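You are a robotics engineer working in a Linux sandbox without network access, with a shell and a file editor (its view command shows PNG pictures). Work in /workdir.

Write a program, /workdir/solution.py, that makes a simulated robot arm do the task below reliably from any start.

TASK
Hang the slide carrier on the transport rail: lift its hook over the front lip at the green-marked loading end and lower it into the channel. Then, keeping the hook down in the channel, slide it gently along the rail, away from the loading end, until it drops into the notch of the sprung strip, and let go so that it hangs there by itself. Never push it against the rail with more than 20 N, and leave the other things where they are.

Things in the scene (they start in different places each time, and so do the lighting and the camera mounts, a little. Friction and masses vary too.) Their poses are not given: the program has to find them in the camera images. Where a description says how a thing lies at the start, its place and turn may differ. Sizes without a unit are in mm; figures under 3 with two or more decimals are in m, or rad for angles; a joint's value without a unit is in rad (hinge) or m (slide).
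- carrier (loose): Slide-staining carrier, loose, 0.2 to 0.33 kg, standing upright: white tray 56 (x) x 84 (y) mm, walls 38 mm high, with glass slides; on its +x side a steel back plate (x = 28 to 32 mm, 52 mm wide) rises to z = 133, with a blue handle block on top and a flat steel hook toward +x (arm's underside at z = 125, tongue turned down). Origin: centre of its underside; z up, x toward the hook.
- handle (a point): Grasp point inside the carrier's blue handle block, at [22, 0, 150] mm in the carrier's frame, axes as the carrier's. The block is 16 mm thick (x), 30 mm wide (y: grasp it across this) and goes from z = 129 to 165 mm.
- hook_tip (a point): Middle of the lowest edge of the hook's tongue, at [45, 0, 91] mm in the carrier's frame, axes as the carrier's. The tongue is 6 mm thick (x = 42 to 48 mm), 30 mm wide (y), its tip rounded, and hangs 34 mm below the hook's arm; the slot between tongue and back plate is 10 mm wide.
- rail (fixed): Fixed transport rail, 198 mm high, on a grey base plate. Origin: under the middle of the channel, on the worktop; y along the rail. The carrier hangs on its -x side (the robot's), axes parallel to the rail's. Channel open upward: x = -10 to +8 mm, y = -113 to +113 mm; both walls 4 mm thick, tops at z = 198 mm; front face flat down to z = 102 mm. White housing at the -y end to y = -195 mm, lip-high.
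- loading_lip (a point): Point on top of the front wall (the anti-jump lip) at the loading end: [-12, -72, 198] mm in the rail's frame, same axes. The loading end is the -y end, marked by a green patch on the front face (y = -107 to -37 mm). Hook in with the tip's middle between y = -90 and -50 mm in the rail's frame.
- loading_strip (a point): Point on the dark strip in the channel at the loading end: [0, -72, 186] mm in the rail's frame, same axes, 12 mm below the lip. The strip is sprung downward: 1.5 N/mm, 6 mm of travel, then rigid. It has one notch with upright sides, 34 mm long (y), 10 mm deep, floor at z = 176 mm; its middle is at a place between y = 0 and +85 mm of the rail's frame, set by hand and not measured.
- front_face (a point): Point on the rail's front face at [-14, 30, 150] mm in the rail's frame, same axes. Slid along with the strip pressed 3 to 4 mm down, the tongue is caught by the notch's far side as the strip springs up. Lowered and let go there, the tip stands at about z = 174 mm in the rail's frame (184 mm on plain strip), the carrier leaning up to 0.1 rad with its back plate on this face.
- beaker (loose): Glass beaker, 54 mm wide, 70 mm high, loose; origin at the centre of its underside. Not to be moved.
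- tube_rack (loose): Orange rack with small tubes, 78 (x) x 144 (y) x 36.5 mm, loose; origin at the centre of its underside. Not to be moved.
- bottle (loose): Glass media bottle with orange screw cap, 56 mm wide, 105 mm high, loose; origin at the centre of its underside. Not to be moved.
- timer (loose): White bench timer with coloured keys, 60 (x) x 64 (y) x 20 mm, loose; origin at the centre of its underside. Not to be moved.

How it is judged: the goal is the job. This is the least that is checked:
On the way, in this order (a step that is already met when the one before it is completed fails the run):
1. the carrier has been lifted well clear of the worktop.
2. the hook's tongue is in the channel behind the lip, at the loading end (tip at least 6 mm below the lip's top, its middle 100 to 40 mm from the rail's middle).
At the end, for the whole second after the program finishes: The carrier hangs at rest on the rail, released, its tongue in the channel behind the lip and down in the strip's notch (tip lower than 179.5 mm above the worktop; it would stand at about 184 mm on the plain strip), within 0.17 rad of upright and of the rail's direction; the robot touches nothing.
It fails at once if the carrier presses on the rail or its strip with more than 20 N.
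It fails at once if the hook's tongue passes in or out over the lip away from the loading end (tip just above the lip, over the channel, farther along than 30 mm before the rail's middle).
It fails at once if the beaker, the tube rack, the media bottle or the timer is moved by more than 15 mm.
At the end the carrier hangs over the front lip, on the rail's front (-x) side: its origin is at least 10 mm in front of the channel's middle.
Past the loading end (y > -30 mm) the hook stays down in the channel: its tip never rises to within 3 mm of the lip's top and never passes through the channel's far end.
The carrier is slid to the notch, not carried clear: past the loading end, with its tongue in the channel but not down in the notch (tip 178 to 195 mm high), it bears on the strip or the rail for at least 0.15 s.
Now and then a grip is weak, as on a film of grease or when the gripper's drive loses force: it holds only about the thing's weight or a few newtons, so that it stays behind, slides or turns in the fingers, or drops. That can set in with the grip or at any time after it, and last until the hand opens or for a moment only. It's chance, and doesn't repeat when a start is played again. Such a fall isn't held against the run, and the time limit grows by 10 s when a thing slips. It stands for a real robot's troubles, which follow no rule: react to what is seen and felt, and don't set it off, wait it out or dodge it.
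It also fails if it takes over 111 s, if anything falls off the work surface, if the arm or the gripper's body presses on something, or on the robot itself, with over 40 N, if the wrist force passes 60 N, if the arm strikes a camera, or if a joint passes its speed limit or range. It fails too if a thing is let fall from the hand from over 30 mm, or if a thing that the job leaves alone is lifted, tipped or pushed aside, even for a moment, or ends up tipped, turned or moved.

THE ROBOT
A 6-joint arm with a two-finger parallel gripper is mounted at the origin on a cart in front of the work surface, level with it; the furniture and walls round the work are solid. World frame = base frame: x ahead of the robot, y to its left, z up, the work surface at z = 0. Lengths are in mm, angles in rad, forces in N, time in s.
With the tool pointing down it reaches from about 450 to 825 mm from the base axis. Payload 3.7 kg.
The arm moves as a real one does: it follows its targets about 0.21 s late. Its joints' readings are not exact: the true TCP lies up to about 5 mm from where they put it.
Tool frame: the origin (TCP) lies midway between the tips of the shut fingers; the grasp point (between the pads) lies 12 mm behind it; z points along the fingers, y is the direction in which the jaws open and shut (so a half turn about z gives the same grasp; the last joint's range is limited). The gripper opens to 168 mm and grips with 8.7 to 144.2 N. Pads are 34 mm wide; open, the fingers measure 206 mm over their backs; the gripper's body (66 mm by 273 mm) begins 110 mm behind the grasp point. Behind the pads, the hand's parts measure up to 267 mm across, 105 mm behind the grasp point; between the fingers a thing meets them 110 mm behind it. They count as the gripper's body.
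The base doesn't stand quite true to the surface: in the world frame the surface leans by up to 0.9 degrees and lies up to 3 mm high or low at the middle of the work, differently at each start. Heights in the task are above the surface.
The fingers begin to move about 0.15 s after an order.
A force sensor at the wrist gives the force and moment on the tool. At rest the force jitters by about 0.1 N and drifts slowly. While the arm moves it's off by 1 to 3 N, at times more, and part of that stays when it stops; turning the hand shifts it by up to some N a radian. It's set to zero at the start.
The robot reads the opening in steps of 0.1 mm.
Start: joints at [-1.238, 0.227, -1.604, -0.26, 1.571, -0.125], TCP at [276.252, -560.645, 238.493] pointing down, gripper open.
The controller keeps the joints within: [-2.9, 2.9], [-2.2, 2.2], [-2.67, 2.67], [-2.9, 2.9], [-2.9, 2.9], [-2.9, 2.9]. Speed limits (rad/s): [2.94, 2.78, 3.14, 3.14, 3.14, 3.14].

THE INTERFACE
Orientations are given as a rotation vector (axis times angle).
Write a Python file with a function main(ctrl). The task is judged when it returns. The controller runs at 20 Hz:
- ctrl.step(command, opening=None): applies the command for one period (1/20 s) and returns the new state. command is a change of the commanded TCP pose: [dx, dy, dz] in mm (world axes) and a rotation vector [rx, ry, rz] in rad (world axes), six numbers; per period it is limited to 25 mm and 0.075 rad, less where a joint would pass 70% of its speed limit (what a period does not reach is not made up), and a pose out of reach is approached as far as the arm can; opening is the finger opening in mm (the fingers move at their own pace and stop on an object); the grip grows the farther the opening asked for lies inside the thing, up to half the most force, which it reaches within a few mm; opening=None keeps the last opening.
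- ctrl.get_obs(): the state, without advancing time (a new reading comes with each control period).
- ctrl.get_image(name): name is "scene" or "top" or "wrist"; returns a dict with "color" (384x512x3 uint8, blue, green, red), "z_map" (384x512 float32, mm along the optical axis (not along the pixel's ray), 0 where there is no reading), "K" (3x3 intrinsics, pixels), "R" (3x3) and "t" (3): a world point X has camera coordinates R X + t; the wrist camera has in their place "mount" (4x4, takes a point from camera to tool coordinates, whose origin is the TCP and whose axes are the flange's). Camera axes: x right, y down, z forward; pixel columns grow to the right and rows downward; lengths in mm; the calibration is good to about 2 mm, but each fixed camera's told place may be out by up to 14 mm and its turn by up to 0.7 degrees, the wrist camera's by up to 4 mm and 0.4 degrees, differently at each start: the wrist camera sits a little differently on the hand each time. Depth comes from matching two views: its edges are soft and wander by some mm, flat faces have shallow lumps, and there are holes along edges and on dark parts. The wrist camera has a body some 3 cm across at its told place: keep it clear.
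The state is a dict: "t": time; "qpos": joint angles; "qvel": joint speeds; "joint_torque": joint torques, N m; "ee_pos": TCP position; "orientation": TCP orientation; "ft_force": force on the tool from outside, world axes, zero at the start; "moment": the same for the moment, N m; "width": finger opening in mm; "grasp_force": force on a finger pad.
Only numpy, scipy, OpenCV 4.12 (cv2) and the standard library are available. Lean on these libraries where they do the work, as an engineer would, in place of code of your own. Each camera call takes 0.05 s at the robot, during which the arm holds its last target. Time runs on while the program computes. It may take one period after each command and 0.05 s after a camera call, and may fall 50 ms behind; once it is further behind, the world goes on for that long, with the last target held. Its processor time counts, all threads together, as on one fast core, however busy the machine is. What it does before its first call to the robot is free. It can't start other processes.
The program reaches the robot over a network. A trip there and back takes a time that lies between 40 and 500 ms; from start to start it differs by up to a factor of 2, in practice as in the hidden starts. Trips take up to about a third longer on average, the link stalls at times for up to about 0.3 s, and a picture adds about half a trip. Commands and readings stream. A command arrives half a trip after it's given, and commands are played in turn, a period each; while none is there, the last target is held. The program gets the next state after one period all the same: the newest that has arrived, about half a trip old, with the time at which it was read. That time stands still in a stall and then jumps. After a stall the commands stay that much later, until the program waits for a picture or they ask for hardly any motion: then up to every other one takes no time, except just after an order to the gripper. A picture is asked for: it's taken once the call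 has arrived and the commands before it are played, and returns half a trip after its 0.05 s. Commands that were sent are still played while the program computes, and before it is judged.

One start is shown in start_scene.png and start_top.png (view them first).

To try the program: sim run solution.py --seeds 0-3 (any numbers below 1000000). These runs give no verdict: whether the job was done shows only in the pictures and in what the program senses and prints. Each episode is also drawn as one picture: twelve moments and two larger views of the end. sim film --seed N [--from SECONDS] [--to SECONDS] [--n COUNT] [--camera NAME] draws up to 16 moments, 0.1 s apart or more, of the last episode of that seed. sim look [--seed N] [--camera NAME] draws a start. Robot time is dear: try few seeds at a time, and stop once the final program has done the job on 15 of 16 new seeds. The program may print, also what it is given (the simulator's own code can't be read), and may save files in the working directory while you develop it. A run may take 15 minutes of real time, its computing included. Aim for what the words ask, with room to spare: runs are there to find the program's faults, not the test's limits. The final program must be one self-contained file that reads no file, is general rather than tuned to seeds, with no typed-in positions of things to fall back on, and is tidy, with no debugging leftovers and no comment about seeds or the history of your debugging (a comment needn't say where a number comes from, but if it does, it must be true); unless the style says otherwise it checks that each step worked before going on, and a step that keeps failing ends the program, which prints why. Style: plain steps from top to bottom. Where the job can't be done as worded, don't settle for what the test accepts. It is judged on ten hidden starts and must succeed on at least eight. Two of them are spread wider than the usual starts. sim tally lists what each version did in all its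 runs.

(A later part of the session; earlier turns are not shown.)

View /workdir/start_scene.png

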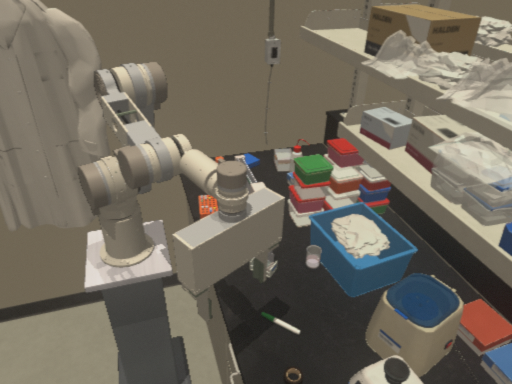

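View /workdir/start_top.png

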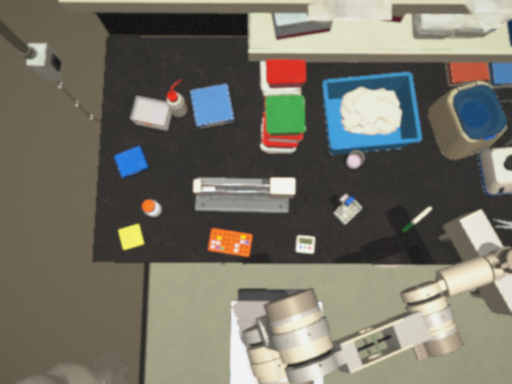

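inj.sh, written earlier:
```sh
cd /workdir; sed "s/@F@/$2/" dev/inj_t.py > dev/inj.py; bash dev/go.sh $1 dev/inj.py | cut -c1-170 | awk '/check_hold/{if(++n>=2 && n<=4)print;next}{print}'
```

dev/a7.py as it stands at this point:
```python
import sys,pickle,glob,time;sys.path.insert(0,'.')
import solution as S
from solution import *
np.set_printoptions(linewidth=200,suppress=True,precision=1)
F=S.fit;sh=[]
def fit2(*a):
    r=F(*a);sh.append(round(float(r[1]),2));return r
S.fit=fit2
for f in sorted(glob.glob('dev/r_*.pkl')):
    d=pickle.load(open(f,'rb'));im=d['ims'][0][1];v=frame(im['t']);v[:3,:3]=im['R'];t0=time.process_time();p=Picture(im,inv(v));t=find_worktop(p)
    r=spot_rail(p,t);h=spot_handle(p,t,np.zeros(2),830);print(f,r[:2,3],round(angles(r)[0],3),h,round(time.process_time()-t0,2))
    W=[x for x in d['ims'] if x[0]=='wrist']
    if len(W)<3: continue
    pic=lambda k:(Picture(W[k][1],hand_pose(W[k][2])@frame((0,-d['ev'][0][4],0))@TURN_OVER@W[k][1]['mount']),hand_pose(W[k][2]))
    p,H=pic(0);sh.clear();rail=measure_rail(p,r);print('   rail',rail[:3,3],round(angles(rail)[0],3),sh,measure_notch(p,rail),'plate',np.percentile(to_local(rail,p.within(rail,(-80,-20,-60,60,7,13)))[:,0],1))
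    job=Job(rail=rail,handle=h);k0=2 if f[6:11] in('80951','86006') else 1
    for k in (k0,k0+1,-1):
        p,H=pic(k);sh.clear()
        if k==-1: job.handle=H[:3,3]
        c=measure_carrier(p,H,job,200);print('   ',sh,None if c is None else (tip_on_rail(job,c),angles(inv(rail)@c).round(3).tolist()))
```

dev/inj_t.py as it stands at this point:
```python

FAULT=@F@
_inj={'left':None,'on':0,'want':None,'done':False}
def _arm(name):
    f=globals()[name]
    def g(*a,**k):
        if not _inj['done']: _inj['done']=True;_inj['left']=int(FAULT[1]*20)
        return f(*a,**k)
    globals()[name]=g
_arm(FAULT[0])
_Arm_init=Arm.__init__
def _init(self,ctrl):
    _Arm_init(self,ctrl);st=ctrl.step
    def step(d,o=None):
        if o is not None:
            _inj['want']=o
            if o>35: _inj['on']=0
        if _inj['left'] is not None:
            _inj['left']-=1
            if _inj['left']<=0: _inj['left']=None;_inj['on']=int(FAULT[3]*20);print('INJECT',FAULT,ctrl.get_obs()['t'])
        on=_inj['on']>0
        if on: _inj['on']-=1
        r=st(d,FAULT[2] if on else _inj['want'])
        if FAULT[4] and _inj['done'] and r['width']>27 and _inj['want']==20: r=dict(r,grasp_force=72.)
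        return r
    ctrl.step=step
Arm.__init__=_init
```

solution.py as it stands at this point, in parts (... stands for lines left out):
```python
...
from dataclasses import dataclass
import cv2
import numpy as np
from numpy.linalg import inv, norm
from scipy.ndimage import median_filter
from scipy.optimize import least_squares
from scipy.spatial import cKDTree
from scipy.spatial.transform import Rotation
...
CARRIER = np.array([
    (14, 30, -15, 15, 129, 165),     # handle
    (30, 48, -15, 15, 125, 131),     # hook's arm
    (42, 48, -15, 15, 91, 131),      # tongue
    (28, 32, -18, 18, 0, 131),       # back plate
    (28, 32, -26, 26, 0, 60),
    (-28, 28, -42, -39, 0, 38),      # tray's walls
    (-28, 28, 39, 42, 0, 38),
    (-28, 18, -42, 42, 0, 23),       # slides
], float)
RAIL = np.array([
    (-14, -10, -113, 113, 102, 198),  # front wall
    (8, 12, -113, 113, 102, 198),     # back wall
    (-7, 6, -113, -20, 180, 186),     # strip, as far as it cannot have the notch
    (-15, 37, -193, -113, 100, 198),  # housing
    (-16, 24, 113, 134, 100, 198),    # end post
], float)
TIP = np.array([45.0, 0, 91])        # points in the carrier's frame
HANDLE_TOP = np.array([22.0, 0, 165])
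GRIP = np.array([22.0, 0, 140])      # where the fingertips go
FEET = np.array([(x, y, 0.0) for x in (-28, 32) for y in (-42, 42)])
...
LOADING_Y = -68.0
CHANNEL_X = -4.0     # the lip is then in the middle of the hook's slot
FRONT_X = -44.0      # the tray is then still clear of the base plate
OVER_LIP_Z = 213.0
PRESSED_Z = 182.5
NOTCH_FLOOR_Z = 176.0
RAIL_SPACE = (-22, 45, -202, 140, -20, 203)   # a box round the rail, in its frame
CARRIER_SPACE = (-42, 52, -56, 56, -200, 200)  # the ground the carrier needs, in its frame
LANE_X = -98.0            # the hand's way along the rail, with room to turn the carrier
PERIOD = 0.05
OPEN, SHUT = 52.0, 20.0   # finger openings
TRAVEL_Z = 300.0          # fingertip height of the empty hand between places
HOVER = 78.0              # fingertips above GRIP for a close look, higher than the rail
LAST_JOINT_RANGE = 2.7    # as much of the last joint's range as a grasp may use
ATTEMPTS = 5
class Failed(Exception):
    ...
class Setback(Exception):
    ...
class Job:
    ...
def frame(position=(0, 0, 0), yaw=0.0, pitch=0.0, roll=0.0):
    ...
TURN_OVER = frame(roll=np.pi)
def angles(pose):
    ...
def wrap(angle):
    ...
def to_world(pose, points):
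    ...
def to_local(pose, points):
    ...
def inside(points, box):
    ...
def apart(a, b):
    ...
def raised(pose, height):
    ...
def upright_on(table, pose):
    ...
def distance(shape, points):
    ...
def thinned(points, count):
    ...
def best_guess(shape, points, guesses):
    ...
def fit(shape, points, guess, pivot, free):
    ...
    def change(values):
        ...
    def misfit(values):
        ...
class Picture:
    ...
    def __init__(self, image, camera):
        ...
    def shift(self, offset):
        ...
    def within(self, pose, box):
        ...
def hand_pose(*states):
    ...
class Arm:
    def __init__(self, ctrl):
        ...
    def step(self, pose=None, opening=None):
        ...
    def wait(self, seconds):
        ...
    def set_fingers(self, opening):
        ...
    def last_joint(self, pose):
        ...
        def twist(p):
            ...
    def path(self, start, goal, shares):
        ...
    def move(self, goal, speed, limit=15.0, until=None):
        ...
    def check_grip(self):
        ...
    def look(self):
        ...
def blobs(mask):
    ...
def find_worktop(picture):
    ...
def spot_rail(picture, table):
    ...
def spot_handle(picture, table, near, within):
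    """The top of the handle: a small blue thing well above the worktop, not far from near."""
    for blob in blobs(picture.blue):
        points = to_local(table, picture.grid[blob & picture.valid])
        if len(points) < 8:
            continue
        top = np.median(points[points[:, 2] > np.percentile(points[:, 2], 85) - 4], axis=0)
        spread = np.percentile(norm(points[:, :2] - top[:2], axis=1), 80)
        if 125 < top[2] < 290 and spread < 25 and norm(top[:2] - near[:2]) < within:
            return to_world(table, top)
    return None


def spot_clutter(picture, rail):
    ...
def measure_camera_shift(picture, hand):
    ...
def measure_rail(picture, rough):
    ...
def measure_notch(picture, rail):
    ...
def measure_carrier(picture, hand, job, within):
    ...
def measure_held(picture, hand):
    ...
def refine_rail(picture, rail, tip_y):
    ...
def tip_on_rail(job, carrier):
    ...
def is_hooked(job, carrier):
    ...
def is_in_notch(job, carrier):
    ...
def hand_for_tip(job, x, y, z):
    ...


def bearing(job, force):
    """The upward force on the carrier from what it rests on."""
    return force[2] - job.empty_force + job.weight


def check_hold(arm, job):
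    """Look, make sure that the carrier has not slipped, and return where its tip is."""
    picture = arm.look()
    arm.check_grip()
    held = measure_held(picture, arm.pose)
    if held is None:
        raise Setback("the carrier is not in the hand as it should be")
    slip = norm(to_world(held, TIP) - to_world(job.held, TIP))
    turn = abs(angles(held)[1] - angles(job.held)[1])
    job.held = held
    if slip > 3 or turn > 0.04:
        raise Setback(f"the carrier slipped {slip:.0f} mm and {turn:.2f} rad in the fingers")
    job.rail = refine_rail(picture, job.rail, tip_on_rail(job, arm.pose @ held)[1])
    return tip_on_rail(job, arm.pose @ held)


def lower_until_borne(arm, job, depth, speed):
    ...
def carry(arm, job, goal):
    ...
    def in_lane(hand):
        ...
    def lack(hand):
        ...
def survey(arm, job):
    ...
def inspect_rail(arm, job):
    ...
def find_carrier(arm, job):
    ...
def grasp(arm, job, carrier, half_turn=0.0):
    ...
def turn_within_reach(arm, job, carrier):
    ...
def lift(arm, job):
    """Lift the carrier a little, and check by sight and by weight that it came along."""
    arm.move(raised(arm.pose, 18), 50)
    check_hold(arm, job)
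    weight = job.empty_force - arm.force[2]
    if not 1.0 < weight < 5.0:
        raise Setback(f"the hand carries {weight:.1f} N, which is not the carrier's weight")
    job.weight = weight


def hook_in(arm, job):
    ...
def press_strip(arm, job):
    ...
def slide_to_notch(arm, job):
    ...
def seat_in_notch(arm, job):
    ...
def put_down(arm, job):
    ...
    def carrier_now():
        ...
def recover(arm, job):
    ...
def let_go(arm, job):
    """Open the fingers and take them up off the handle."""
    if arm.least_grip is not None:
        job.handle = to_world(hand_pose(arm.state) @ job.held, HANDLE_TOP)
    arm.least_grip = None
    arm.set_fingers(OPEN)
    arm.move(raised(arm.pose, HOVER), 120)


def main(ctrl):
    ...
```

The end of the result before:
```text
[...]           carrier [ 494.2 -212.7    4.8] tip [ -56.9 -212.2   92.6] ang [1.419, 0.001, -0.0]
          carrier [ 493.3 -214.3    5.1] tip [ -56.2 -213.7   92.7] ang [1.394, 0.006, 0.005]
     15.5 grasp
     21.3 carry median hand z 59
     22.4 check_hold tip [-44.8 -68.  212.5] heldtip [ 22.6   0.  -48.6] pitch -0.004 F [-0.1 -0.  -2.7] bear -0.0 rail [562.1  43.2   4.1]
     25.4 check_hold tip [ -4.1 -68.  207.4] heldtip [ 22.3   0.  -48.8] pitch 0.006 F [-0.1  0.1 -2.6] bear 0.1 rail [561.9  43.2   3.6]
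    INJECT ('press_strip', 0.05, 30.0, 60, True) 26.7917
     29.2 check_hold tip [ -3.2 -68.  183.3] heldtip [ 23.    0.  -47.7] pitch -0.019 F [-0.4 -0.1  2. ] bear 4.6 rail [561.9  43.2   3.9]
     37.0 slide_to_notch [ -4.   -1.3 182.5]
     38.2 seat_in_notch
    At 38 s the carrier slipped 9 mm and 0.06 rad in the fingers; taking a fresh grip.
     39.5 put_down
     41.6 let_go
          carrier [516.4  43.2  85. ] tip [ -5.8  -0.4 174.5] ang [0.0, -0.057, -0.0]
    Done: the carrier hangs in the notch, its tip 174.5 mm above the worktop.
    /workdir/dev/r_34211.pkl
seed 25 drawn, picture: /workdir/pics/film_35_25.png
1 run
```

```bash
cd /workdir; sed -i "s/if FAULT\[4\] and _inj\['done'\] and/if FAULT[4] and on and/" dev/inj_t.py; python3 - <<'E'
s=open('solution.py').read()
def rep(a,b):
    global s
    assert s.count(a)==1,(a,s.count(a)); s=s.replace(a,b)
rep("if 125 < top[2] < 290","if 110 < top[2] < 290")
rep("""    arm.set_fingers(OPEN)
""","""    arm.set_fingers(OPEN)
    if arm.state["width"] < OPEN - 10:
        raise Failed("the fingers do not open")
""")
open('solution.py','w').write(s)
E
bash dev/inj.sh 21 "('lift',0.05,30.1,60,True)"
cat > dev/a9.py <<'E'
import sys,pickle,glob,time;sys.path.insert(0,'.')
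import solution as S
from solution import *
np.set_printoptions(linewidth=200,suppress=True,precision=1)
F=S.fit;sh=[]
def fit2(*a):
    r=F(*a);sh.append(round(float(r[1]),2));return r
S.fit=fit2
for f in sorted(glob.glob('dev/r_*.pkl')):
    d=pickle.load(open(f,'rb'));R=[]
    for name,t,k,j,shift in d['ev']:
        if name!='check_hold': continue
        _,im,o,_=d['ims'][k-1];H=hand_pose(o);p=Picture(im,H@frame((0,-shift,0))@TURN_OVER@im['mount']);sh.clear();h=measure_held(p,H)
        if h is None: continue
        refine_rail(p,j['rail'],to_local(j['rail'],to_world(H@h,TIP))[1])
        m=inside(to_local(H@h,p.grid),(16,28,-11,11,162,168));hsv=cv2.cvtColor(im['color'],cv2.COLOR_BGR2HSV)[m]
        R.append((sh[0],sh[1] if sh[1]>0 else 1,np.median(hsv[:,1]),np.median(hsv[:,2])))
    if R: print(f,np.min(R,0).tolist(),'lat',round(d['ims'][0][2]['t'],2))
E
OMP_NUM_THREADS=1 python3 dev/a9.py; cat solution.py
```

```text
seed 21: ran (69.22 s, 1.25 s of it while the program computed)
  peaks (forces smoothed over 0.04 s; joint_speed as a share of its limit): {'wrist_N': 4.39, 'joint_speed': 0.35}
  printed:
      6.7 inspect_rail rail [614.8 242.5   4. ] yaw -0.126 notch 54.00664813502931 shift 0.1
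          carrier [ 554.6 -312.8    8.6] tip [  39.3 -524.3   91.2] ang [0.853, 0.0, -0.005]
          carrier [ 555.7 -310.4    8.7] tip [  38.8 -521.2   91.5] ang [0.878, -0.004, -0.008]
     17.9 grasp
    INJECT ('lift', 0.05, 30.1, 60, True) 17.8917
     26.6 carry median hand z 32
     28.0 check_hold tip [-45.6 -68.  212.7] heldtip [ 23.    0.  -48.6] pitch -0.001 F [-0.4 -0.1 -2.7] bear -0.1 rail [616.5 242.3   4.3]
     31.3 check_hold tip [ -3.7 -68.  207.5] heldtip [ 22.9   0.  -48.7] pitch -0.002 F [-0.2 -0.1 -2.5] bear 0.0 rail [616.2 242.3   3.9]
     35.2 check_hold tip [ -6.  -68.  184.5] heldtip [ 21.    0.  -46.5] pitch -0.065 F [-0.4 -0.1 -0. ] bear 2.5 rail [616.2 242.3   3.9]
    At 35 s the carrier slipped 3 mm and 0.06 rad in the fingers; taking a fresh grip.
     36.8 put_down
     39.0 let_go
          carrier [564.9 181.   96.2] tip [ -5.8 -68.  185.2] ang [-0.0, -0.071, -0.0]
     43.6 grasp
     59.9 slide_to_notch [ -4.   53.7 182.5]
     63.8 seat_in_notch
     66.0 let_go
          carrier [578.9 302.4  85.7] tip [ -5.9  54.2 175. ] ang [-0.0, -0.068, -0.0]
    Done: the carrier hangs in the notch, its tip 175.0 mm above the worktop.
    /workdir/dev/r_56106.pkl
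seed 21 drawn, picture: /workdir/pics/film_36_21.png
1 run
dev/r_34211.pkl [0.99, 1.0, 163.0, 112.0] lat 0.35
dev/r_39029.pkl [0.97, 1.0, 171.0, 128.0] lat 0.33
dev/r_42134.pkl [0.99, 1.0, 160.0, 216.0] lat 0.42
dev/r_49207.pkl [0.97, 1.0, 167.0, 101.0] lat 0.47
dev/r_56106.pkl [0.96, 1.0, 167.0, 106.0] lat 0.49
dev/r_58566.pkl [0.97, 1.0, 164.0, 122.0] lat 0.39
dev/r_60140.pkl [0.96, 1.0, 122.0, 98.0] lat 0.52
dev/r_63702.pkl [0.98, 1.0, 128.0, 132.0] lat 0.38
dev/r_64043.pkl [0.98, 1.0, 160.0, 103.0] lat 0.33
dev/r_66797.pkl [0.99, 1.0, 165.0, 122.0] lat 0.34
dev/r_69495.pkl [0.96, 1.0, 165.0, 113.0] lat 0.53
dev/r_76061.pkl [0.97, 0.99, 165.0, 112.0] lat 0.55
dev/r_80076.pkl [0.96, 0.99, 151.0, 123.0] lat 0.43
dev/r_80951.pkl [0.98, 1.0, 167.0, 105.0] lat 0.53
dev/r_82657.pkl [0.98, 1.0, 129.0, 111.0] lat 0.46
dev/r_84405.pkl [0.97, 1.0, 145.0, 134.0] lat 0.42
dev/r_86006.pkl [0.97, 1.0, 162.0, 103.0] lat 0.39
dev/r_86844.pkl [0.97, 1.0, 164.0, 106.0] lat 0.36
dev/r_88021.pkl [0.96, 1.0, 162.0, 108.0] lat 0.42
dev/r_89460.pkl [0.97, 1.0, 165.0, 105.0] lat 0.49
dev/r_90482.pkl [0.96, 1.0, 141.0, 126.0] lat 0.57
dev/r_94815.pkl [0.98, 1.0, 143.0, 108.0] lat 0.37
dev/r_95037.pkl [0.99, 1.0, 161.0, 121.0] lat 0.47
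"""Hang the slide carrier on the transport rail and slide it into the strip's notch.

The top camera says roughly where things are. The wrist camera then measures them, and sees
hook and rail in one picture, so that the errors of its mount and of the joints drop out.
Poses are 4x4 matrices, lengths in mm. The "hand" frame is the tool frame turned over:
z up, x toward the wrist camera. The carrier is held with its hook on the camera's side.
"""
from dataclasses import dataclass

import cv2
import numpy as np
from numpy.linalg import inv, norm
from scipy.ndimage import median_filter
from scipy.optimize import least_squares
from scipy.spatial import cKDTree
from scipy.spatial.transform import Rotation

# Shapes, as boxes (x from, x to, y from, y to, z from, z to) in the thing's own frame.
CARRIER = np.array([
    (14, 30, -15, 15, 129, 165),     # handle
    (30, 48, -15, 15, 125, 131),     # hook's arm
    (42, 48, -15, 15, 91, 131),      # tongue
    (28, 32, -18, 18, 0, 131),       # back plate
    (28, 32, -26, 26, 0, 60),
    (-28, 28, -42, -39, 0, 38),      # tray's walls
    (-28, 28, 39, 42, 0, 38),
    (-28, 18, -42, 42, 0, 23),       # slides
], float)
RAIL = np.array([
    (-14, -10, -113, 113, 102, 198),  # front wall
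    (8, 12, -113, 113, 102, 198),     # back wall
    (-7, 6, -113, -20, 180, 186),     # strip, as far as it cannot have the notch
    (-15, 37, -193, -113, 100, 198),  # housing
    (-16, 24, 113, 134, 100, 198),    # end post
], float)
TIP = np.array([45.0, 0, 91])        # points in the carrier's frame
HANDLE_TOP = np.array([22.0, 0, 165])
GRIP = np.array([22.0, 0, 140])      # where the fingertips go
FEET = np.array([(x, y, 0.0) for x in (-28, 32) for y in (-42, 42)])

# Places of the hook's tip in the rail's frame.
LOADING_Y = -68.0
CHANNEL_X = -4.0     # the lip is then in the middle of the hook's slot
FRONT_X = -44.0      # the tray is then still clear of the base plate
OVER_LIP_Z = 213.0
PRESSED_Z = 182.5
NOTCH_FLOOR_Z = 176.0

RAIL_SPACE = (-22, 45, -202, 140, -20, 203)   # a box round the rail, in its frame
CARRIER_SPACE = (-42, 52, -56, 56, -200, 200)  # the ground the carrier needs, in its frame
LANE_X = -98.0            # the hand's way along the rail, with room to turn the carrier
PERIOD = 0.05
OPEN, SHUT = 52.0, 20.0   # finger openings
TRAVEL_Z = 300.0          # fingertip height of the empty hand between places
HOVER = 78.0              # fingertips above GRIP for a close look, higher than the rail
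LAST_JOINT_RANGE = 2.7    # as much of the last joint's range as a grasp may use
ATTEMPTS = 5


class Failed(Exception):
    """The job cannot go on."""


class Setback(Exception):
    """A step went wrong in a way that a fresh grasp may mend."""


@dataclass
class Job:
    """What is known about the work so far."""
    rail: np.ndarray = None      # pose in the world
    notch_y: float = None        # in the rail's frame
    clutter: np.ndarray = None   # points on other things, in the rail's frame
    handle: np.ndarray = None    # where the handle was last known to be
    stand: np.ndarray = None     # the carrier's pose when it was last grasped
    held: np.ndarray = None      # the carrier's pose in the hand
    empty_force: float = 0.0     # upward force reading with the hand empty
    weight: float = 2.6          # N, until it has been weighed


# ---------------------------------------------------------------- geometry

def frame(position=(0, 0, 0), yaw=0.0, pitch=0.0, roll=0.0):
    pose = np.eye(4)
    pose[:3, :3] = Rotation.from_euler("ZYX", [yaw, pitch, roll]).as_matrix()
    pose[:3, 3] = position
    return pose


TURN_OVER = frame(roll=np.pi)


def angles(pose):
    """Yaw, pitch and roll."""
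    return Rotation.from_matrix(pose[:3, :3]).as_euler("ZYX")


def wrap(angle):
    return (angle + np.pi) % (2 * np.pi) - np.pi


def to_world(pose, points):
    return np.asarray(points) @ pose[:3, :3].T + pose[:3, 3]


def to_local(pose, points):
    return (points - pose[:3, 3]) @ pose[:3, :3]


def inside(points, box):
    return np.all((points > box[0::2]) & (points < box[1::2]), axis=-1)


def apart(a, b):
    """The distance and the angle between two poses."""
    change = inv(a) @ b
    return norm(change[:3, 3]), Rotation.from_matrix(change[:3, :3]).magnitude()


def raised(pose, height):
    return frame((0, 0, height)) @ pose


def upright_on(table, pose):
    """The pose, stood squarely on the worktop."""
    local = inv(table) @ pose
    return table @ frame((*local[:2, 3], 0), angles(local)[0])


def distance(shape, points):
    """Signed distance of points from a shape made of boxes."""
    gap = np.maximum(shape[:, 0::2] - points[:, None], points[:, None] - shape[:, 1::2])
    return (norm(np.maximum(gap, 0), axis=2) + np.minimum(gap.max(axis=2), 0)).min(axis=1)


def thinned(points, count):
    return points[::max(1, len(points) // count)]


def best_guess(shape, points, guesses):
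    points = thinned(points, 200)
    return min(guesses, key=lambda pose: np.minimum(
        np.abs(distance(shape, to_local(pose, points))), 5).sum())


def fit(shape, points, guess, pivot, free):
    """Fit a shape to points, changing only the named parts of the guess, turning about pivot.

    Returns the pose and the share of the points that lie on the shape.
    """
    if len(points) < 50:
        return guess, 0.0
    points = to_local(guess, thinned(points, 1500))
    index = [("x", "y", "z", "yaw", "pitch", "roll").index(name) for name in free.split()]

    def change(values):
        full = np.zeros(6)
        full[index] = values
        return frame(pivot + full[:3], *full[3:] / 100) @ frame(np.negative(pivot))

    def misfit(values):
        return distance(shape, to_local(change(values), points))

    values = np.zeros(len(index))
    for scale in (3.0, 0.7):
        values = least_squares(misfit, values, loss="cauchy", f_scale=scale,
                               max_nfev=15, ftol=1e-4).x
    return guess @ change(values), np.mean(np.abs(misfit(values)) < 2)


# ---------------------------------------------------------------- the robot

class Picture:
    """An image as world points, given the camera's pose."""

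    def __init__(self, image, camera):
        K, depth = image["K"], image["z_map"]
        row, column = np.indices(depth.shape)
        rays = np.dstack([(column - K[0, 2]) / K[0, 0], (row - K[1, 2]) / K[1, 1],
                          np.ones(depth.shape)])
        self.grid = to_world(camera, rays * depth[..., None])
        self.valid = depth > 0
        self.points = self.grid[self.valid]
        hsv = cv2.cvtColor(image["color"], cv2.COLOR_BGR2HSV)
        self.blue = cv2.inRange(hsv, (90, 100, 40), (130, 255, 255)) > 0

    def shift(self, offset):
        self.grid += offset
        self.points += offset

    def within(self, pose, box):
        """The points inside a box given in the frame of pose."""
        return self.points[inside(to_local(pose, self.points), box)]


def hand_pose(*states):
    """The hand's pose, averaged over some readings."""
    tool = frame(np.mean([s["ee_pos"] for s in states], axis=0))
    tool[:3, :3] = Rotation.from_rotvec([s["orientation"] for s in states]).mean().as_matrix()
    return tool @ TURN_OVER


class Arm:
    def __init__(self, ctrl):
        self.ctrl = ctrl
        self.state = ctrl.get_obs()
        self.pose = hand_pose(self.state)   # where the hand has been sent
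        self.force = np.zeros(3)            # the force when it last stood still
        self.camera_shift = 0.0             # sideways error of the wrist camera's mount
        self.least_grip = None              # the grip is watched while this is set

    def step(self, pose=None, opening=None):
        pose = self.pose if pose is None else pose
        turn = Rotation.from_matrix(pose[:3, :3] @ self.pose[:3, :3].T).as_rotvec()
        self.state = self.ctrl.step(np.r_[pose[:3, 3] - self.pose[:3, 3], turn], opening)
        self.pose = pose

    def wait(self, seconds):
        for _ in range(round(seconds / PERIOD)):
            self.step()

    def set_fingers(self, opening):
        """Move the fingers without a jerk and wait until the readings show the result."""
        for width in np.linspace(self.state["width"], opening, 10):
            self.step(opening=width)
        for _ in range(40):
            self.step()
            gripping = opening == SHUT and self.state["grasp_force"] > 50
            if gripping or abs(self.state["width"] - opening) < 2:
                break

    def last_joint(self, pose):
        """The angle that the last joint would have with the hand at pose."""
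        def twist(p):
            return np.arctan2(p[1, 3], p[0, 3]) - angles(p)[0]
        return wrap(self.state["qpos"][5] + twist(pose) - twist(hand_pose(self.state)))

    def path(self, start, goal, shares):
        """Poses on the straight way from start to goal, turning the way the last joint can."""
        shift, turn = (goal - start)[:3, 3], angles(goal) - angles(start)
        way_round = self.last_joint(start) - self.last_joint(goal)
        turn[0] = way_round + wrap(turn[0] - way_round)
        return [frame(start[:3, 3] + s * shift, *(angles(start) + s * turn)) for s in shares]

    def move(self, goal, speed, limit=15.0, until=None):
        """Go straight to goal. Returns True if until() ended the move early.

        Raises Setback if the grip fails or the force changes by more than limit.
        """
        halfway, = self.path(self.pose, goal, [0.5])
        length, turn = 2 * np.array(apart(self.pose, halfway))
        ramp = 0.1 + speed / 400
        duration = ramp + max(length / speed, turn / min(1.4, speed / 80))
        times = np.arange(PERIOD / 2, duration, PERIOD)
        pace = np.minimum(np.minimum(times, times[::-1]), ramp)
        for pose in self.path(self.pose, goal, np.cumsum(pace) / pace.sum()):
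            self.step(pose)
            self.check_grip()
            if norm(self.state["ft_force"] - self.force) > limit:
                self.step(hand_pose(self.state))
                raise Setback("the hand met resistance")
            if until is not None and until():
                return True
        return False

    def check_grip(self):
        if self.least_grip is None:
            return
        if self.state["width"] < 26:
            raise Setback("the carrier left the fingers")
        if self.state["grasp_force"] < self.least_grip:
            raise Setback("the grip lost its force")

    def look(self):
        """Come to rest, take a wrist picture, and read the hand's pose and force afresh."""
        self.wait(0.45)
        image = self.ctrl.get_image("wrist")
        states = []
        for _ in range(4):
            self.step()
            states.append(self.state)
        self.pose = hand_pose(*states)
        self.force = np.mean([s["ft_force"] for s in states], axis=0)
        mount = frame((0, -self.camera_shift, 0)) @ TURN_OVER @ image["mount"]
        return Picture(image, self.pose @ mount)


# ---------------------------------------------------------------- seeing

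def blobs(mask):
    """The connected parts of a mask that lie wholly in the image, largest first."""
    _, labels, stats, _ = cv2.connectedComponentsWithStats(mask.astype(np.uint8))
    cut = set(np.concatenate([labels[0], labels[-1], labels[:, 0], labels[:, -1]]))
    areas = stats[:, cv2.CC_STAT_AREA]
    return [labels == i for i in np.argsort(-areas) if i > 0 and i not in cut and areas[i] >= 12]


def find_worktop(picture):
    """A frame whose x-y plane is the worktop."""
    points = thinned(picture.points[np.abs(picture.points[:, 2]) < 35], 4000)
    if len(points) < 300:
        raise Failed("the worktop is not in view")
    terms = np.c_[points[:, :2], np.ones(len(points))]
    slope_x, slope_y, height = least_squares(
        lambda plane: terms @ plane - points[:, 2], [0, 0, np.percentile(points[:, 2], 30)],
        jac=lambda plane: terms.copy(), loss="cauchy", f_scale=1.5).x
    return frame((0, 0, height), pitch=-slope_x, roll=slope_y)


def spot_rail(picture, table):
    """The rail's rough pose: where its outline best matches a map of what is lip-high."""
    cell, half = 5, 48
    points = to_local(table, picture.points)
    points = points[np.abs(points[:, 2] - 195) < 32]
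< truncated lines 363-434 >
...andle was last."""
    table = find_worktop(picture)
    top = spot_handle(picture, table, job.handle, within)
    if top is None:
        return None
    points = picture.within(frame(top), (-70, 70, -70, 70, -148, 8))
    points = points[(to_local(hand, points)[:, 2] < -10)
                    & ~inside(to_local(job.rail, points), RAIL_SPACE)]
    guess = best_guess(CARRIER, points, [frame(top, yaw) @ frame(-HANDLE_TOP)
                                         for yaw in np.arange(0, 2 * np.pi, 0.1)])
    carrier, share = fit(CARRIER, points, guess, GRIP, "x y z yaw pitch roll")

    # What it rests on fixes some of its angles better than the picture does.
    yaw, pitch, roll = angles(inv(job.rail) @ carrier)
    if np.abs(to_local(table, to_world(carrier, FEET))[:, 2]).max() < 5:
        carrier, share = fit(CARRIER, points, upright_on(table, carrier), GRIP, "x y z yaw")
    elif is_hooked(job, carrier) and max(abs(yaw), abs(roll)) < 0.06:
        guess = job.rail @ frame(tip_on_rail(job, carrier), pitch=pitch) @ frame(-TIP)
        carrier, share = fit(CARRIER, points, guess, GRIP, "x y z pitch")
    if share < 0.6 or max(abs(pitch), abs(roll)) > 0.35:
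        return None
    job.handle = to_world(carrier, HANDLE_TOP)
    return carrier


def measure_held(picture, hand):
    """The carrier's pose in the hand, from the outline of handle and hook between the fingers."""
    blue = to_local(hand, picture.grid[picture.blue & picture.valid])
    blue = blue[inside(blue, (-35, 35, -10, 10, -15, 55))]
    if len(blue) < 100:
        return None
    top = np.median(blue[blue[:, 2] > np.percentile(blue[:, 2], 85) - 3], axis=0)
    guess = frame((top[0], 0, top[2])) @ frame(-HANDLE_TOP)
    points = to_local(hand, picture.within(hand @ guess, (5, 58, -10, 10, 106, 175)))
    held, share = fit(CARRIER[:3], points, guess, GRIP, "x z pitch")
    return held if share > 0.6 else None


def refine_rail(picture, rail, tip_y):
    """The rail's pose, corrected across and in height from its walls beside the hook."""
    points = picture.within(rail, (-20, 18, -108, 108, 192, 203))
    away = np.abs(to_local(rail, points)[:, 1] - tip_y)
    refined, share = fit(RAIL[:2], points[(away > 26) & (away < 90)], rail, (0, 0, 198), "x z")
    return refined if share > 0.6 else rail


# ---------------------------------------------------------------- the carrier in the hand

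def tip_on_rail(job, carrier):
    return to_local(job.rail, to_world(carrier, TIP))


def is_hooked(job, carrier):
    return bool(inside(tip_on_rail(job, carrier), (-11, 8, -113, 113, 165, 194)))


def is_in_notch(job, carrier):
    _, turn = apart(job.rail, carrier)
    return is_hooked(job, carrier) and tip_on_rail(job, carrier)[2] < 178.5 and turn < 0.16


def hand_for_tip(job, x, y, z):
    """The hand's pose that holds the carrier square to the rail with its tip at x, y, z."""
    return job.rail @ frame(np.array([x, y, z]) - TIP) @ inv(job.held)


def bearing(job, force):
    """The upward force on the carrier from what it rests on."""
    return force[2] - job.empty_force + job.weight


def check_hold(arm, job):
    """Look, make sure that the carrier has not slipped, and return where its tip is."""
    picture = arm.look()
    arm.check_grip()
    held = measure_held(picture, arm.pose)
    if held is None:
        raise Setback("the carrier is not in the hand as it should be")
    slip = norm(to_world(held, TIP) - to_world(job.held, TIP))
    turn = abs(angles(held)[1] - angles(job.held)[1])
    job.held = held
    if slip > 3 or turn > 0.04:
        raise Setback(f"the carrier slipped {slip:.0f} mm and {turn:.2f} rad in the fingers")
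    job.rail = refine_rail(picture, job.rail, tip_on_rail(job, arm.pose @ held)[1])
    return tip_on_rail(job, arm.pose @ held)


def lower_until_borne(arm, job, depth, speed):
    return arm.move(raised(arm.pose, -depth), speed, limit=10,
                    until=lambda: bearing(job, arm.state["ft_force"]) > 0.6 * job.weight)


def carry(arm, job, goal):
    """Take the hand to goal by the lane in front of the rail.

    The carrier travels only just above the clutter, so that it cannot fall far.
    """
    def in_lane(hand):
        x = to_local(job.rail, hand[:3, 3])[0]
        return frame(job.rail[:3, 0] * min(0, LANE_X - x)) @ hand

    start = arm.pose
    corners = (start, in_lane(start), in_lane(goal), goal)
    clutter = thinned(job.clutter, 3000)
    tallest = 10.0
    for a, b in zip(corners, corners[1:]):
        for hand in arm.path(a, b, np.linspace(0, 1, 25)):
            below = inside(to_local(inv(job.rail) @ hand @ job.held, clutter), CARRIER_SPACE)
            tallest = clutter[below, 2].max(initial=tallest)
    height = min(tallest + 18, OVER_LIP_Z - TIP[2])

    def lack(hand):
        return height - to_local(job.rail, to_world(hand @ job.held, FEET))[:, 2].min()

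    for hand in (raised(start, max(0, lack(start))),
                 raised(in_lane(start), max(0, lack(start))),
                 raised(in_lane(start), lack(start)),
                 raised(in_lane(goal), lack(goal)),
                 raised(goal, max(0, lack(goal))),
                 goal):
        if apart(arm.pose, hand)[0] > 3:
            arm.move(hand, 140)


# ---------------------------------------------------------------- the steps

def survey(arm, job):
    """Find the rail and the handle roughly, from above."""
    for _ in range(3):
        image = arm.ctrl.get_image("top")
        view = frame(image["t"])
        view[:3, :3] = image["R"]
        picture = Picture(image, inv(view))
        table = find_worktop(picture)
        job.rail = spot_rail(picture, table)
        job.handle = spot_handle(picture, table, near=np.zeros(2), within=830)
        if job.rail is not None and job.handle is not None:
            return
    raise Failed("the top camera does not show both the rail and the carrier")


def inspect_rail(arm, job):
    """Measure the rail and its notch with the wrist camera."""
    arm.move(raised(arm.pose, TRAVEL_Z - arm.pose[2, 3]), 250)
    for x, y in ((-70, 5), (-60, 25), (-80, -15)):
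        arm.move(job.rail @ frame((x, y, TRAVEL_Z)), 300)
        picture = arm.look()
        shift = measure_camera_shift(picture, arm.pose)
        arm.camera_shift += shift
        picture.shift(-shift * arm.pose[:3, 1])
        rail = measure_rail(picture, job.rail)
        if rail is not None:
            job.rail, job.notch_y = rail, measure_notch(picture, rail)
            if job.notch_y is not None:
                job.clutter = spot_clutter(picture, rail)
                return
    raise Failed("the wrist camera cannot make out the rail and its notch")


def find_carrier(arm, job):
    """Look down on the place where the handle was last, and return the carrier's pose."""
    arm.step(opening=OPEN)
    yaw = angles(job.rail)[0]
    for back in (25, 70, -20):
        height = max(job.handle[2] + 40, TRAVEL_Z - 30)
        arm.move(raised(arm.pose, max(0, height - arm.pose[2, 3])), 200)
        arm.move(frame((*job.handle[:2], height), yaw) @ frame((-back, 0, 0)), 300)
        picture = arm.look()
        carrier = measure_carrier(picture, arm.pose, job, within=200)
        if carrier is not None:
            clutter = np.vstack([job.clutter, spot_clutter(picture, job.rail)])
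            own = inside(to_local(inv(job.rail) @ carrier, clutter), CARRIER_SPACE)
            job.clutter = clutter[~own]
            return carrier
    raise Failed("the carrier is not to be seen standing or hanging; it may have fallen over")


def grasp(arm, job, carrier, half_turn=0.0):
    """Take the handle between the fingers, after a look from just above it."""
    grip = frame(GRIP, half_turn)
    above = carrier @ raised(grip, HOVER)
    length, turn = apart(arm.pose, above)
    if length > 20 or turn > 0.15:
        arm.move(above, 250)
        carrier = measure_carrier(arm.look(), arm.pose, job, within=25)
        if carrier is None:
            raise Setback("the carrier could not be measured from close by")
    job.stand, job.held = carrier, inv(grip)
    arm.move(carrier @ raised(grip, 38), 150)
    arm.move(carrier @ grip, 60, limit=8)
    arm.wait(0.3)
    job.empty_force = arm.force[2]
    arm.set_fingers(SHUT)
    if abs(arm.state["width"] - 30) > 2:
        raise Setback(f"the fingers shut to {arm.state['width']:.0f} mm, not on the handle")
    arm.least_grip = 35.0


def turn_within_reach(arm, job, carrier):
    """Turn a carrier whose hook points where the last joint cannot bring the camera."""
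    needed = arm.last_joint(carrier @ frame(GRIP))
    turn = needed - np.sign(needed) * (LAST_JOINT_RANGE - 0.25)
    grasp(arm, job, carrier, half_turn=np.pi)
    turned = job.stand @ frame(yaw=turn)
    arm.move(raised(arm.pose, 5), 30)
    arm.move(raised(turned @ inv(job.held), 5), 80)
    arm.move(raised(arm.pose, -4), 10)
    lower_until_borne(arm, job, 2, 2)


def lift(arm, job):
    """Lift the carrier a little, and check by sight and by weight that it came along."""
    arm.move(raised(arm.pose, 18), 50)
    check_hold(arm, job)
    weight = job.empty_force - arm.force[2]
    if not 1.0 < weight < 5.0:
        raise Setback(f"the hand carries {weight:.1f} N, which is not the carrier's weight")
    job.weight = weight


def hook_in(arm, job):
    """Bring the hook over the lip at the loading end and lower it into the channel."""
    carry(arm, job, hand_for_tip(job, FRONT_X, LOADING_Y, OVER_LIP_Z))
    check_hold(arm, job)
    for _ in range(3):
        arm.move(hand_for_tip(job, CHANNEL_X, LOADING_Y, OVER_LIP_Z - 6), 25, limit=6)
        if abs(check_hold(arm, job)[0] - CHANNEL_X) < 1.5:
            arm.move(hand_for_tip(job, CHANNEL_X, LOADING_Y, 189), 15, limit=6)
            return
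    raise Setback("the hook would not line up with the channel")


def press_strip(arm, job):
    """Press the strip down with the tongue."""
    y = tip_on_rail(job, arm.pose @ job.held)[1]
    arm.move(hand_for_tip(job, CHANNEL_X, y, PRESSED_Z), 6, limit=10)
    check_hold(arm, job)
    if not is_hooked(job, arm.pose @ job.held) or not 2 < bearing(job, arm.force) < 9:
        raise Setback("the tongue is not pressing on the strip as it should")


def slide_to_notch(arm, job):
    """Slide along in short legs, looking after each, and creep until the strip springs up."""
    start = tip_on_rail(job, arm.pose @ job.held)[1]
    way = np.sign(job.notch_y - start)
    length = max(0.0, abs(job.notch_y - start) - 7)
    for gone in np.linspace(0, length, int(np.ceil(length / 55)) + 1)[1:]:
        arm.move(hand_for_tip(job, CHANNEL_X, start + way * gone, PRESSED_Z), 18, limit=7)
        check_hold(arm, job)
        if bearing(job, arm.force) < 2:
            raise Setback("the tongue came off the strip before the notch")
    if not arm.move(hand_for_tip(job, CHANNEL_X, job.notch_y + 3 * way, PRESSED_Z), 2.5, limit=12,
                    until=lambda: bearing(job, arm.state["ft_force"]) < 1.5):
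        raise Setback("the strip did not spring up at the notch")
    # The strip springs up as the tongue clears the near side, just short of the middle.
    middle = tip_on_rail(job, hand_pose(arm.state) @ job.held)[1] + 2.5 * way
    arm.move(hand_for_tip(job, CHANNEL_X, middle, PRESSED_Z), 4, limit=10)


def seat_in_notch(arm, job):
    """Lower the tongue until the notch's floor takes the carrier's weight."""
    y = check_hold(arm, job)[1]
    if bearing(job, arm.force) > 1.5:
        raise Setback("the tongue still bears on the strip")
    arm.move(hand_for_tip(job, CHANNEL_X, y, NOTCH_FLOOR_Z + 1), 6, limit=6)
    if not lower_until_borne(arm, job, 6, 2):
        raise Setback("the notch's floor was not felt")


def put_down(arm, job):
    """After a setback, rest what is still in the hand on the strip or where it stood before."""
    def carrier_now():
        held = measure_held(arm.look(), arm.pose)
        arm.check_grip()
        job.held = job.held if held is None else held
        return arm.pose @ job.held

    arm.least_grip = 0.0
    carrier = carrier_now()
    tip = tip_on_rail(job, carrier)
    if is_hooked(job, carrier) or inside(tip, (-7.5, 5, -100, -40, 190, 230)):
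        arm.move(raised(arm.pose, min(0, 189 - tip[2])), 10, limit=6)
        lower_until_borne(arm, job, 18, 4)
        return
    if inside(tip, (-20, 0, -100, -40, 170, 204)):
        arm.move(raised(arm.pose, 204 - tip[2]), 10, limit=8)
    if apart(carrier, job.stand)[0] > 25:
        carry(arm, job, raised(job.stand @ inv(job.held), 15))
        carrier = carrier_now()
    gap = to_local(job.stand, to_world(carrier, FEET))[:, 2].min()
    arm.move(raised(arm.pose, min(0, 1.5 - gap)), 15, limit=8)
    lower_until_borne(arm, job, 6, 1.5)


def recover(arm, job):
    """Put the carrier down if it is in the hand. It may drop out on the way."""
    for _ in range(3):
        if arm.least_grip is None or arm.state["width"] < 26:
            return
        try:
            put_down(arm, job)
            return
        except Setback as setback:
            print(f"While it was being put down, {setback}.")
    if arm.state["width"] >= 26:
        raise Failed("the carrier cannot be put down")


def let_go(arm, job):
    """Open the fingers and take them up off the handle."""
    if arm.least_grip is not None:
        job.handle = to_world(hand_pose(arm.state) @ job.held, HANDLE_TOP)
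    arm.least_grip = None
    arm.set_fingers(OPEN)
    if arm.state["width"] < OPEN - 10:
        raise Failed("the fingers do not open")
    arm.move(raised(arm.pose, HOVER), 120)


def main(ctrl):
    arm, job = Arm(ctrl), Job()
    try:
        survey(arm, job)
        inspect_rail(arm, job)
        carrier = find_carrier(arm, job)
        for _ in range(ATTEMPTS):
            try:
                if abs(arm.last_joint(carrier @ frame(GRIP))) > LAST_JOINT_RANGE:
                    turn_within_reach(arm, job, carrier)
                else:
                    grasp(arm, job, carrier)
                    if not is_hooked(job, carrier):
                        lift(arm, job)
                        hook_in(arm, job)
                    press_strip(arm, job)
                    slide_to_notch(arm, job)
                    seat_in_notch(arm, job)
            except Setback as setback:
                print(f"At {arm.state['t']:.0f} s {setback}; taking a fresh grip.")
                recover(arm, job)
            let_go(arm, job)
            carrier = measure_carrier(arm.look(), arm.pose, job, within=40)
            if carrier is None:
                carrier = find_carrier(arm, job)
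            if is_in_notch(job, carrier):
                print(f"Done: the carrier hangs in the notch, its tip "
                      f"{tip_on_rail(job, carrier)[2]:.1f} mm above the worktop.")
                return
        raise Failed(f"the carrier is not in the notch after {ATTEMPTS} grasps")
    except (Failed, Setback) as failure:
        print(f"Stopped: {failure}.")
```

```bash
cd /workdir; python3 - <<'E'
s=open('solution.py').read()
def rep(a,b,n=1):
    global s
    assert s.count(a)==n,(a,s.count(a)); s=s.replace(a,b)
rep("(90, 100, 40)","(90, 80, 40)")
rep("def measure_held(picture, hand):","def measure_held(picture, hand, last):")
rep("guess = frame((top[0], 0, top[2])) @ frame(-HANDLE_TOP)","guess = frame((top[0], 0, top[2]), angles(last)[0]) @ frame(-HANDLE_TOP)")
rep("measure_held(picture, arm.pose)","measure_held(picture, arm.pose, job.held)")
rep("measure_held(arm.look(), arm.pose)","measure_held(arm.look(), arm.pose, job.held)")
rep("""        carry(arm, job, raised(job.stand @ inv(job.held), 15))
""","""        home = raised(job.stand @ inv(job.held), 15)
        if abs(tip[1] - tip_on_rail(job, job.stand)[1]) > 15:
            carry(arm, job, home)
        else:
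            arm.move(raised(home, max(0, (arm.pose - home)[2, 3])), 120)
            arm.move(home, 120)
""")
rep("""    tip = tip_on_rail(job, carrier)
    if is_hooked(job, carrier) or inside""","""    tip = tip_on_rail(job, carrier)

    # In or over the channel, it is hung on the rail.
    if is_hooked(job, carrier) or inside""")
rep("""        return
    if inside(tip, (-20""","""        return

    # Elsewhere it goes back to its stand, after coming clear of the lip.
    if inside(tip, (-20""")
rep("""def carry(arm""","""def carry(arm""")
rep('''def lower_until_borne(arm, job, depth, speed):
''','''def lower_until_borne(arm, job, depth, speed):
    """Go down by at most depth. Returns True once something takes the carrier's weight."""
''')
rep("""            try:
                if abs(arm.last_joint(carrier @ frame(GRIP))) > LAST_JOINT_RANGE:""","""            try:
                if abs(arm.last_joint(carrier @ frame(GRIP))) > LAST_JOINT_RANGE:""")
open('solution.py','w').write(s)
E
OMP_NUM_THREADS=1 python3 dev/a7.py > out.txt; grep -c . out.txt; grep -B3 None out.txt | cut -c1-130 | grep -e None -e pkl
bash dev/inj.sh 12 "('turn_within_reach',6.2,29.9,0.3,False)"; bash dev/inj.sh 27 "('hook_in',0.5,29.9,0.3,False)"
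```

```text
37
    [] None
dev/r_63702.pkl [557.5  47.5] -0.15 None 0.15
seed 12: ran (66.21 s, 1.11 s of it while the program computed)
  peaks (forces smoothed over 0.04 s; joint_speed as a share of its limit): {'wrist_N': 9.07, 'joint_speed': 0.45}
  printed:
      5.9 inspect_rail rail [535.8 112.4   6.7] yaw -0.094 notch 29.456192925259515 shift 0.8
          carrier [ 451.7 -387.2    9.4] tip [ -74.5 -480.2   94. ] ang [2.561, 0.002, 0.003]
          carrier [ 452.2 -388.2    9.6] tip [ -73.8 -480.7   94.2] ang [2.547, 0.004, 0.001]
     16.1 grasp
    INJECT ('turn_within_reach', 6.2, 29.9, 0.3, False) 17.5
     18.1 turn_within_reach
    At 18 s the grip lost its force; taking a fresh grip.
     20.4 put_down
     22.4 let_go
          carrier [ 452.9 -388.6   10.7] tip [ -80.6 -502.6   95.3] ang [3.064, 0.003, 0.004]
          carrier [ 448.9 -389.7   10.5] tip [ -84.8 -504.    95. ] ang [3.075, 0.006, 0.011]
     31.0 grasp
     38.8 carry median hand z 61
     40.0 check_hold tip [-45.4 -68.  212.3] heldtip [ 23.1   0.  -48.9] pitch -0.002 F [-0.1 -0.  -3. ] bear 0.2 rail [537.3 112.3   7.5]
     43.1 check_hold tip [ -4.4 -68.1 207.3] heldtip [ 22.8   0.  -49. ] pitch 0.003 F [-0.1 -0.2 -3. ] bear 0.2 rail [537.4 112.3   7.2]
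     46.9 check_hold tip [ -3.5 -67.9 182.5] heldtip [ 23.3   0.  -48.8] pitch -0.004 F [-0.3 -0.7  2.5] bear 5.7 rail [537.5 112.3   7.3]
     57.2 slide_to_notch [ -4.   29.2 182.5]
     61.2 seat_in_notch
     63.3 let_go
          carrier [493.4 146.2  87.4] tip [ -6.   29.7 174.8] ang [0.0, -0.066, 0.0]
    Done: the carrier hangs in the notch, its tip 174.8 mm above the worktop.
    /workdir/dev/r_58566.pkl
seed 12 drawn, picture: /workdir/pics/film_37_12.png
1 run
seed 27: ran (78.38 s, 1.33 s of it while the program computed)
  peaks (forces smoothed over 0.04 s; joint_speed as a share of its limit): {'wrist_N': 9.44, 'joint_speed': 0.45}
  printed:
      6.1 inspect_rail rail [560.5 210.    6.9] yaw 0.013 notch 29.556072602551232 shift -2.3
          carrier [ 408.4 -339.4   -0.3] tip [-199.6 -527.5   90.6] ang [2.692, 0.003, 0.003]
          carrier [ 408.4 -339.7   -0.1] tip [-198.8 -526.3   90.8] ang [2.654, 0.002, 0.004]
     16.1 grasp
     18.7 turn_within_reach
     20.8 let_go
          carrier [ 409.  -340.1    1. ] tip [-202.4 -537.9   91.9] ang [2.923, 0.002, 0.005]
          carrier [ 405.4 -337.7    0.3] tip [-206.2 -537.4   91.3] ang [2.951, -0.0, -0.003]
     29.2 grasp
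    INJECT ('hook_in', 0.5, 29.9, 0.3, False) 31.4583
     32.0 carry median hand z -6
    At 32 s the grip lost its force; taking a fresh grip.
     38.5 put_down
     40.5 let_go
          carrier [ 407.3 -338.7    1. ] tip [-204.1 -537.6   91.9] ang [2.932, -0.0, -0.003]
     44.7 grasp
     46.4 check_hold tip [-204.7 -537.3  109.2] heldtip [ 23.9   0.  -49.8] pitch -0.012 F [-1.1 -0.  -2.7] bear 0.2 rail [560.5 210.    6.9]
     52.0 carry median hand z 52
     53.2 check_hold tip [-44.7 -68.  212.9] heldtip [ 24.3   0.  -49.7] pitch -0.018 F [-0.2  0.6 -2.9] bear -0.2 rail [561.5 210.    7. ]
     56.2 check_hold tip [ -4.3 -68.  207.5] heldtip [ 24.    0.  -49.7] pitch -0.017 F [-0.2  0.7 -2.8] bear -0.1 rail [561.6 210.    6.6]
     69.9 slide_to_notch [ -4.   29.1 182.5]
     73.5 seat_in_notch
     75.6 let_go
          carrier [513.7 238.3  88.1] tip [ -5.8  29.6 175. ] ang [0.0, -0.056, -0.0]
    Done: the carrier hangs in the notch, its tip 175.0 mm above the worktop.
    /workdir/dev/r_26538.pkl
seed 27 drawn, picture: /workdir/pics/film_38_27.png
1 run
Traceback (most recent call last):
  File "/workdir/dev/a7.py", line 20, in <module>
    c=measure_carrier(p,H,job,200);print('   ',sh,None if c is None else (tip_on_rail(job,c),angles(inv(rail)@c).round(3).tolist()))
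  File "/workdir/solution.py", line 388, in measure_carrier
    top = spot_handle(picture, table, job.handle, within)
  File "/workdir/solution.py", line 338, in spot_handle
    if 110 < top[2] < 290 and spread < 25 and norm(top[:2] - near[:2]) < within:
                                                             ~~~~^^^^
TypeError: 'NoneType' object is not subscriptable
```

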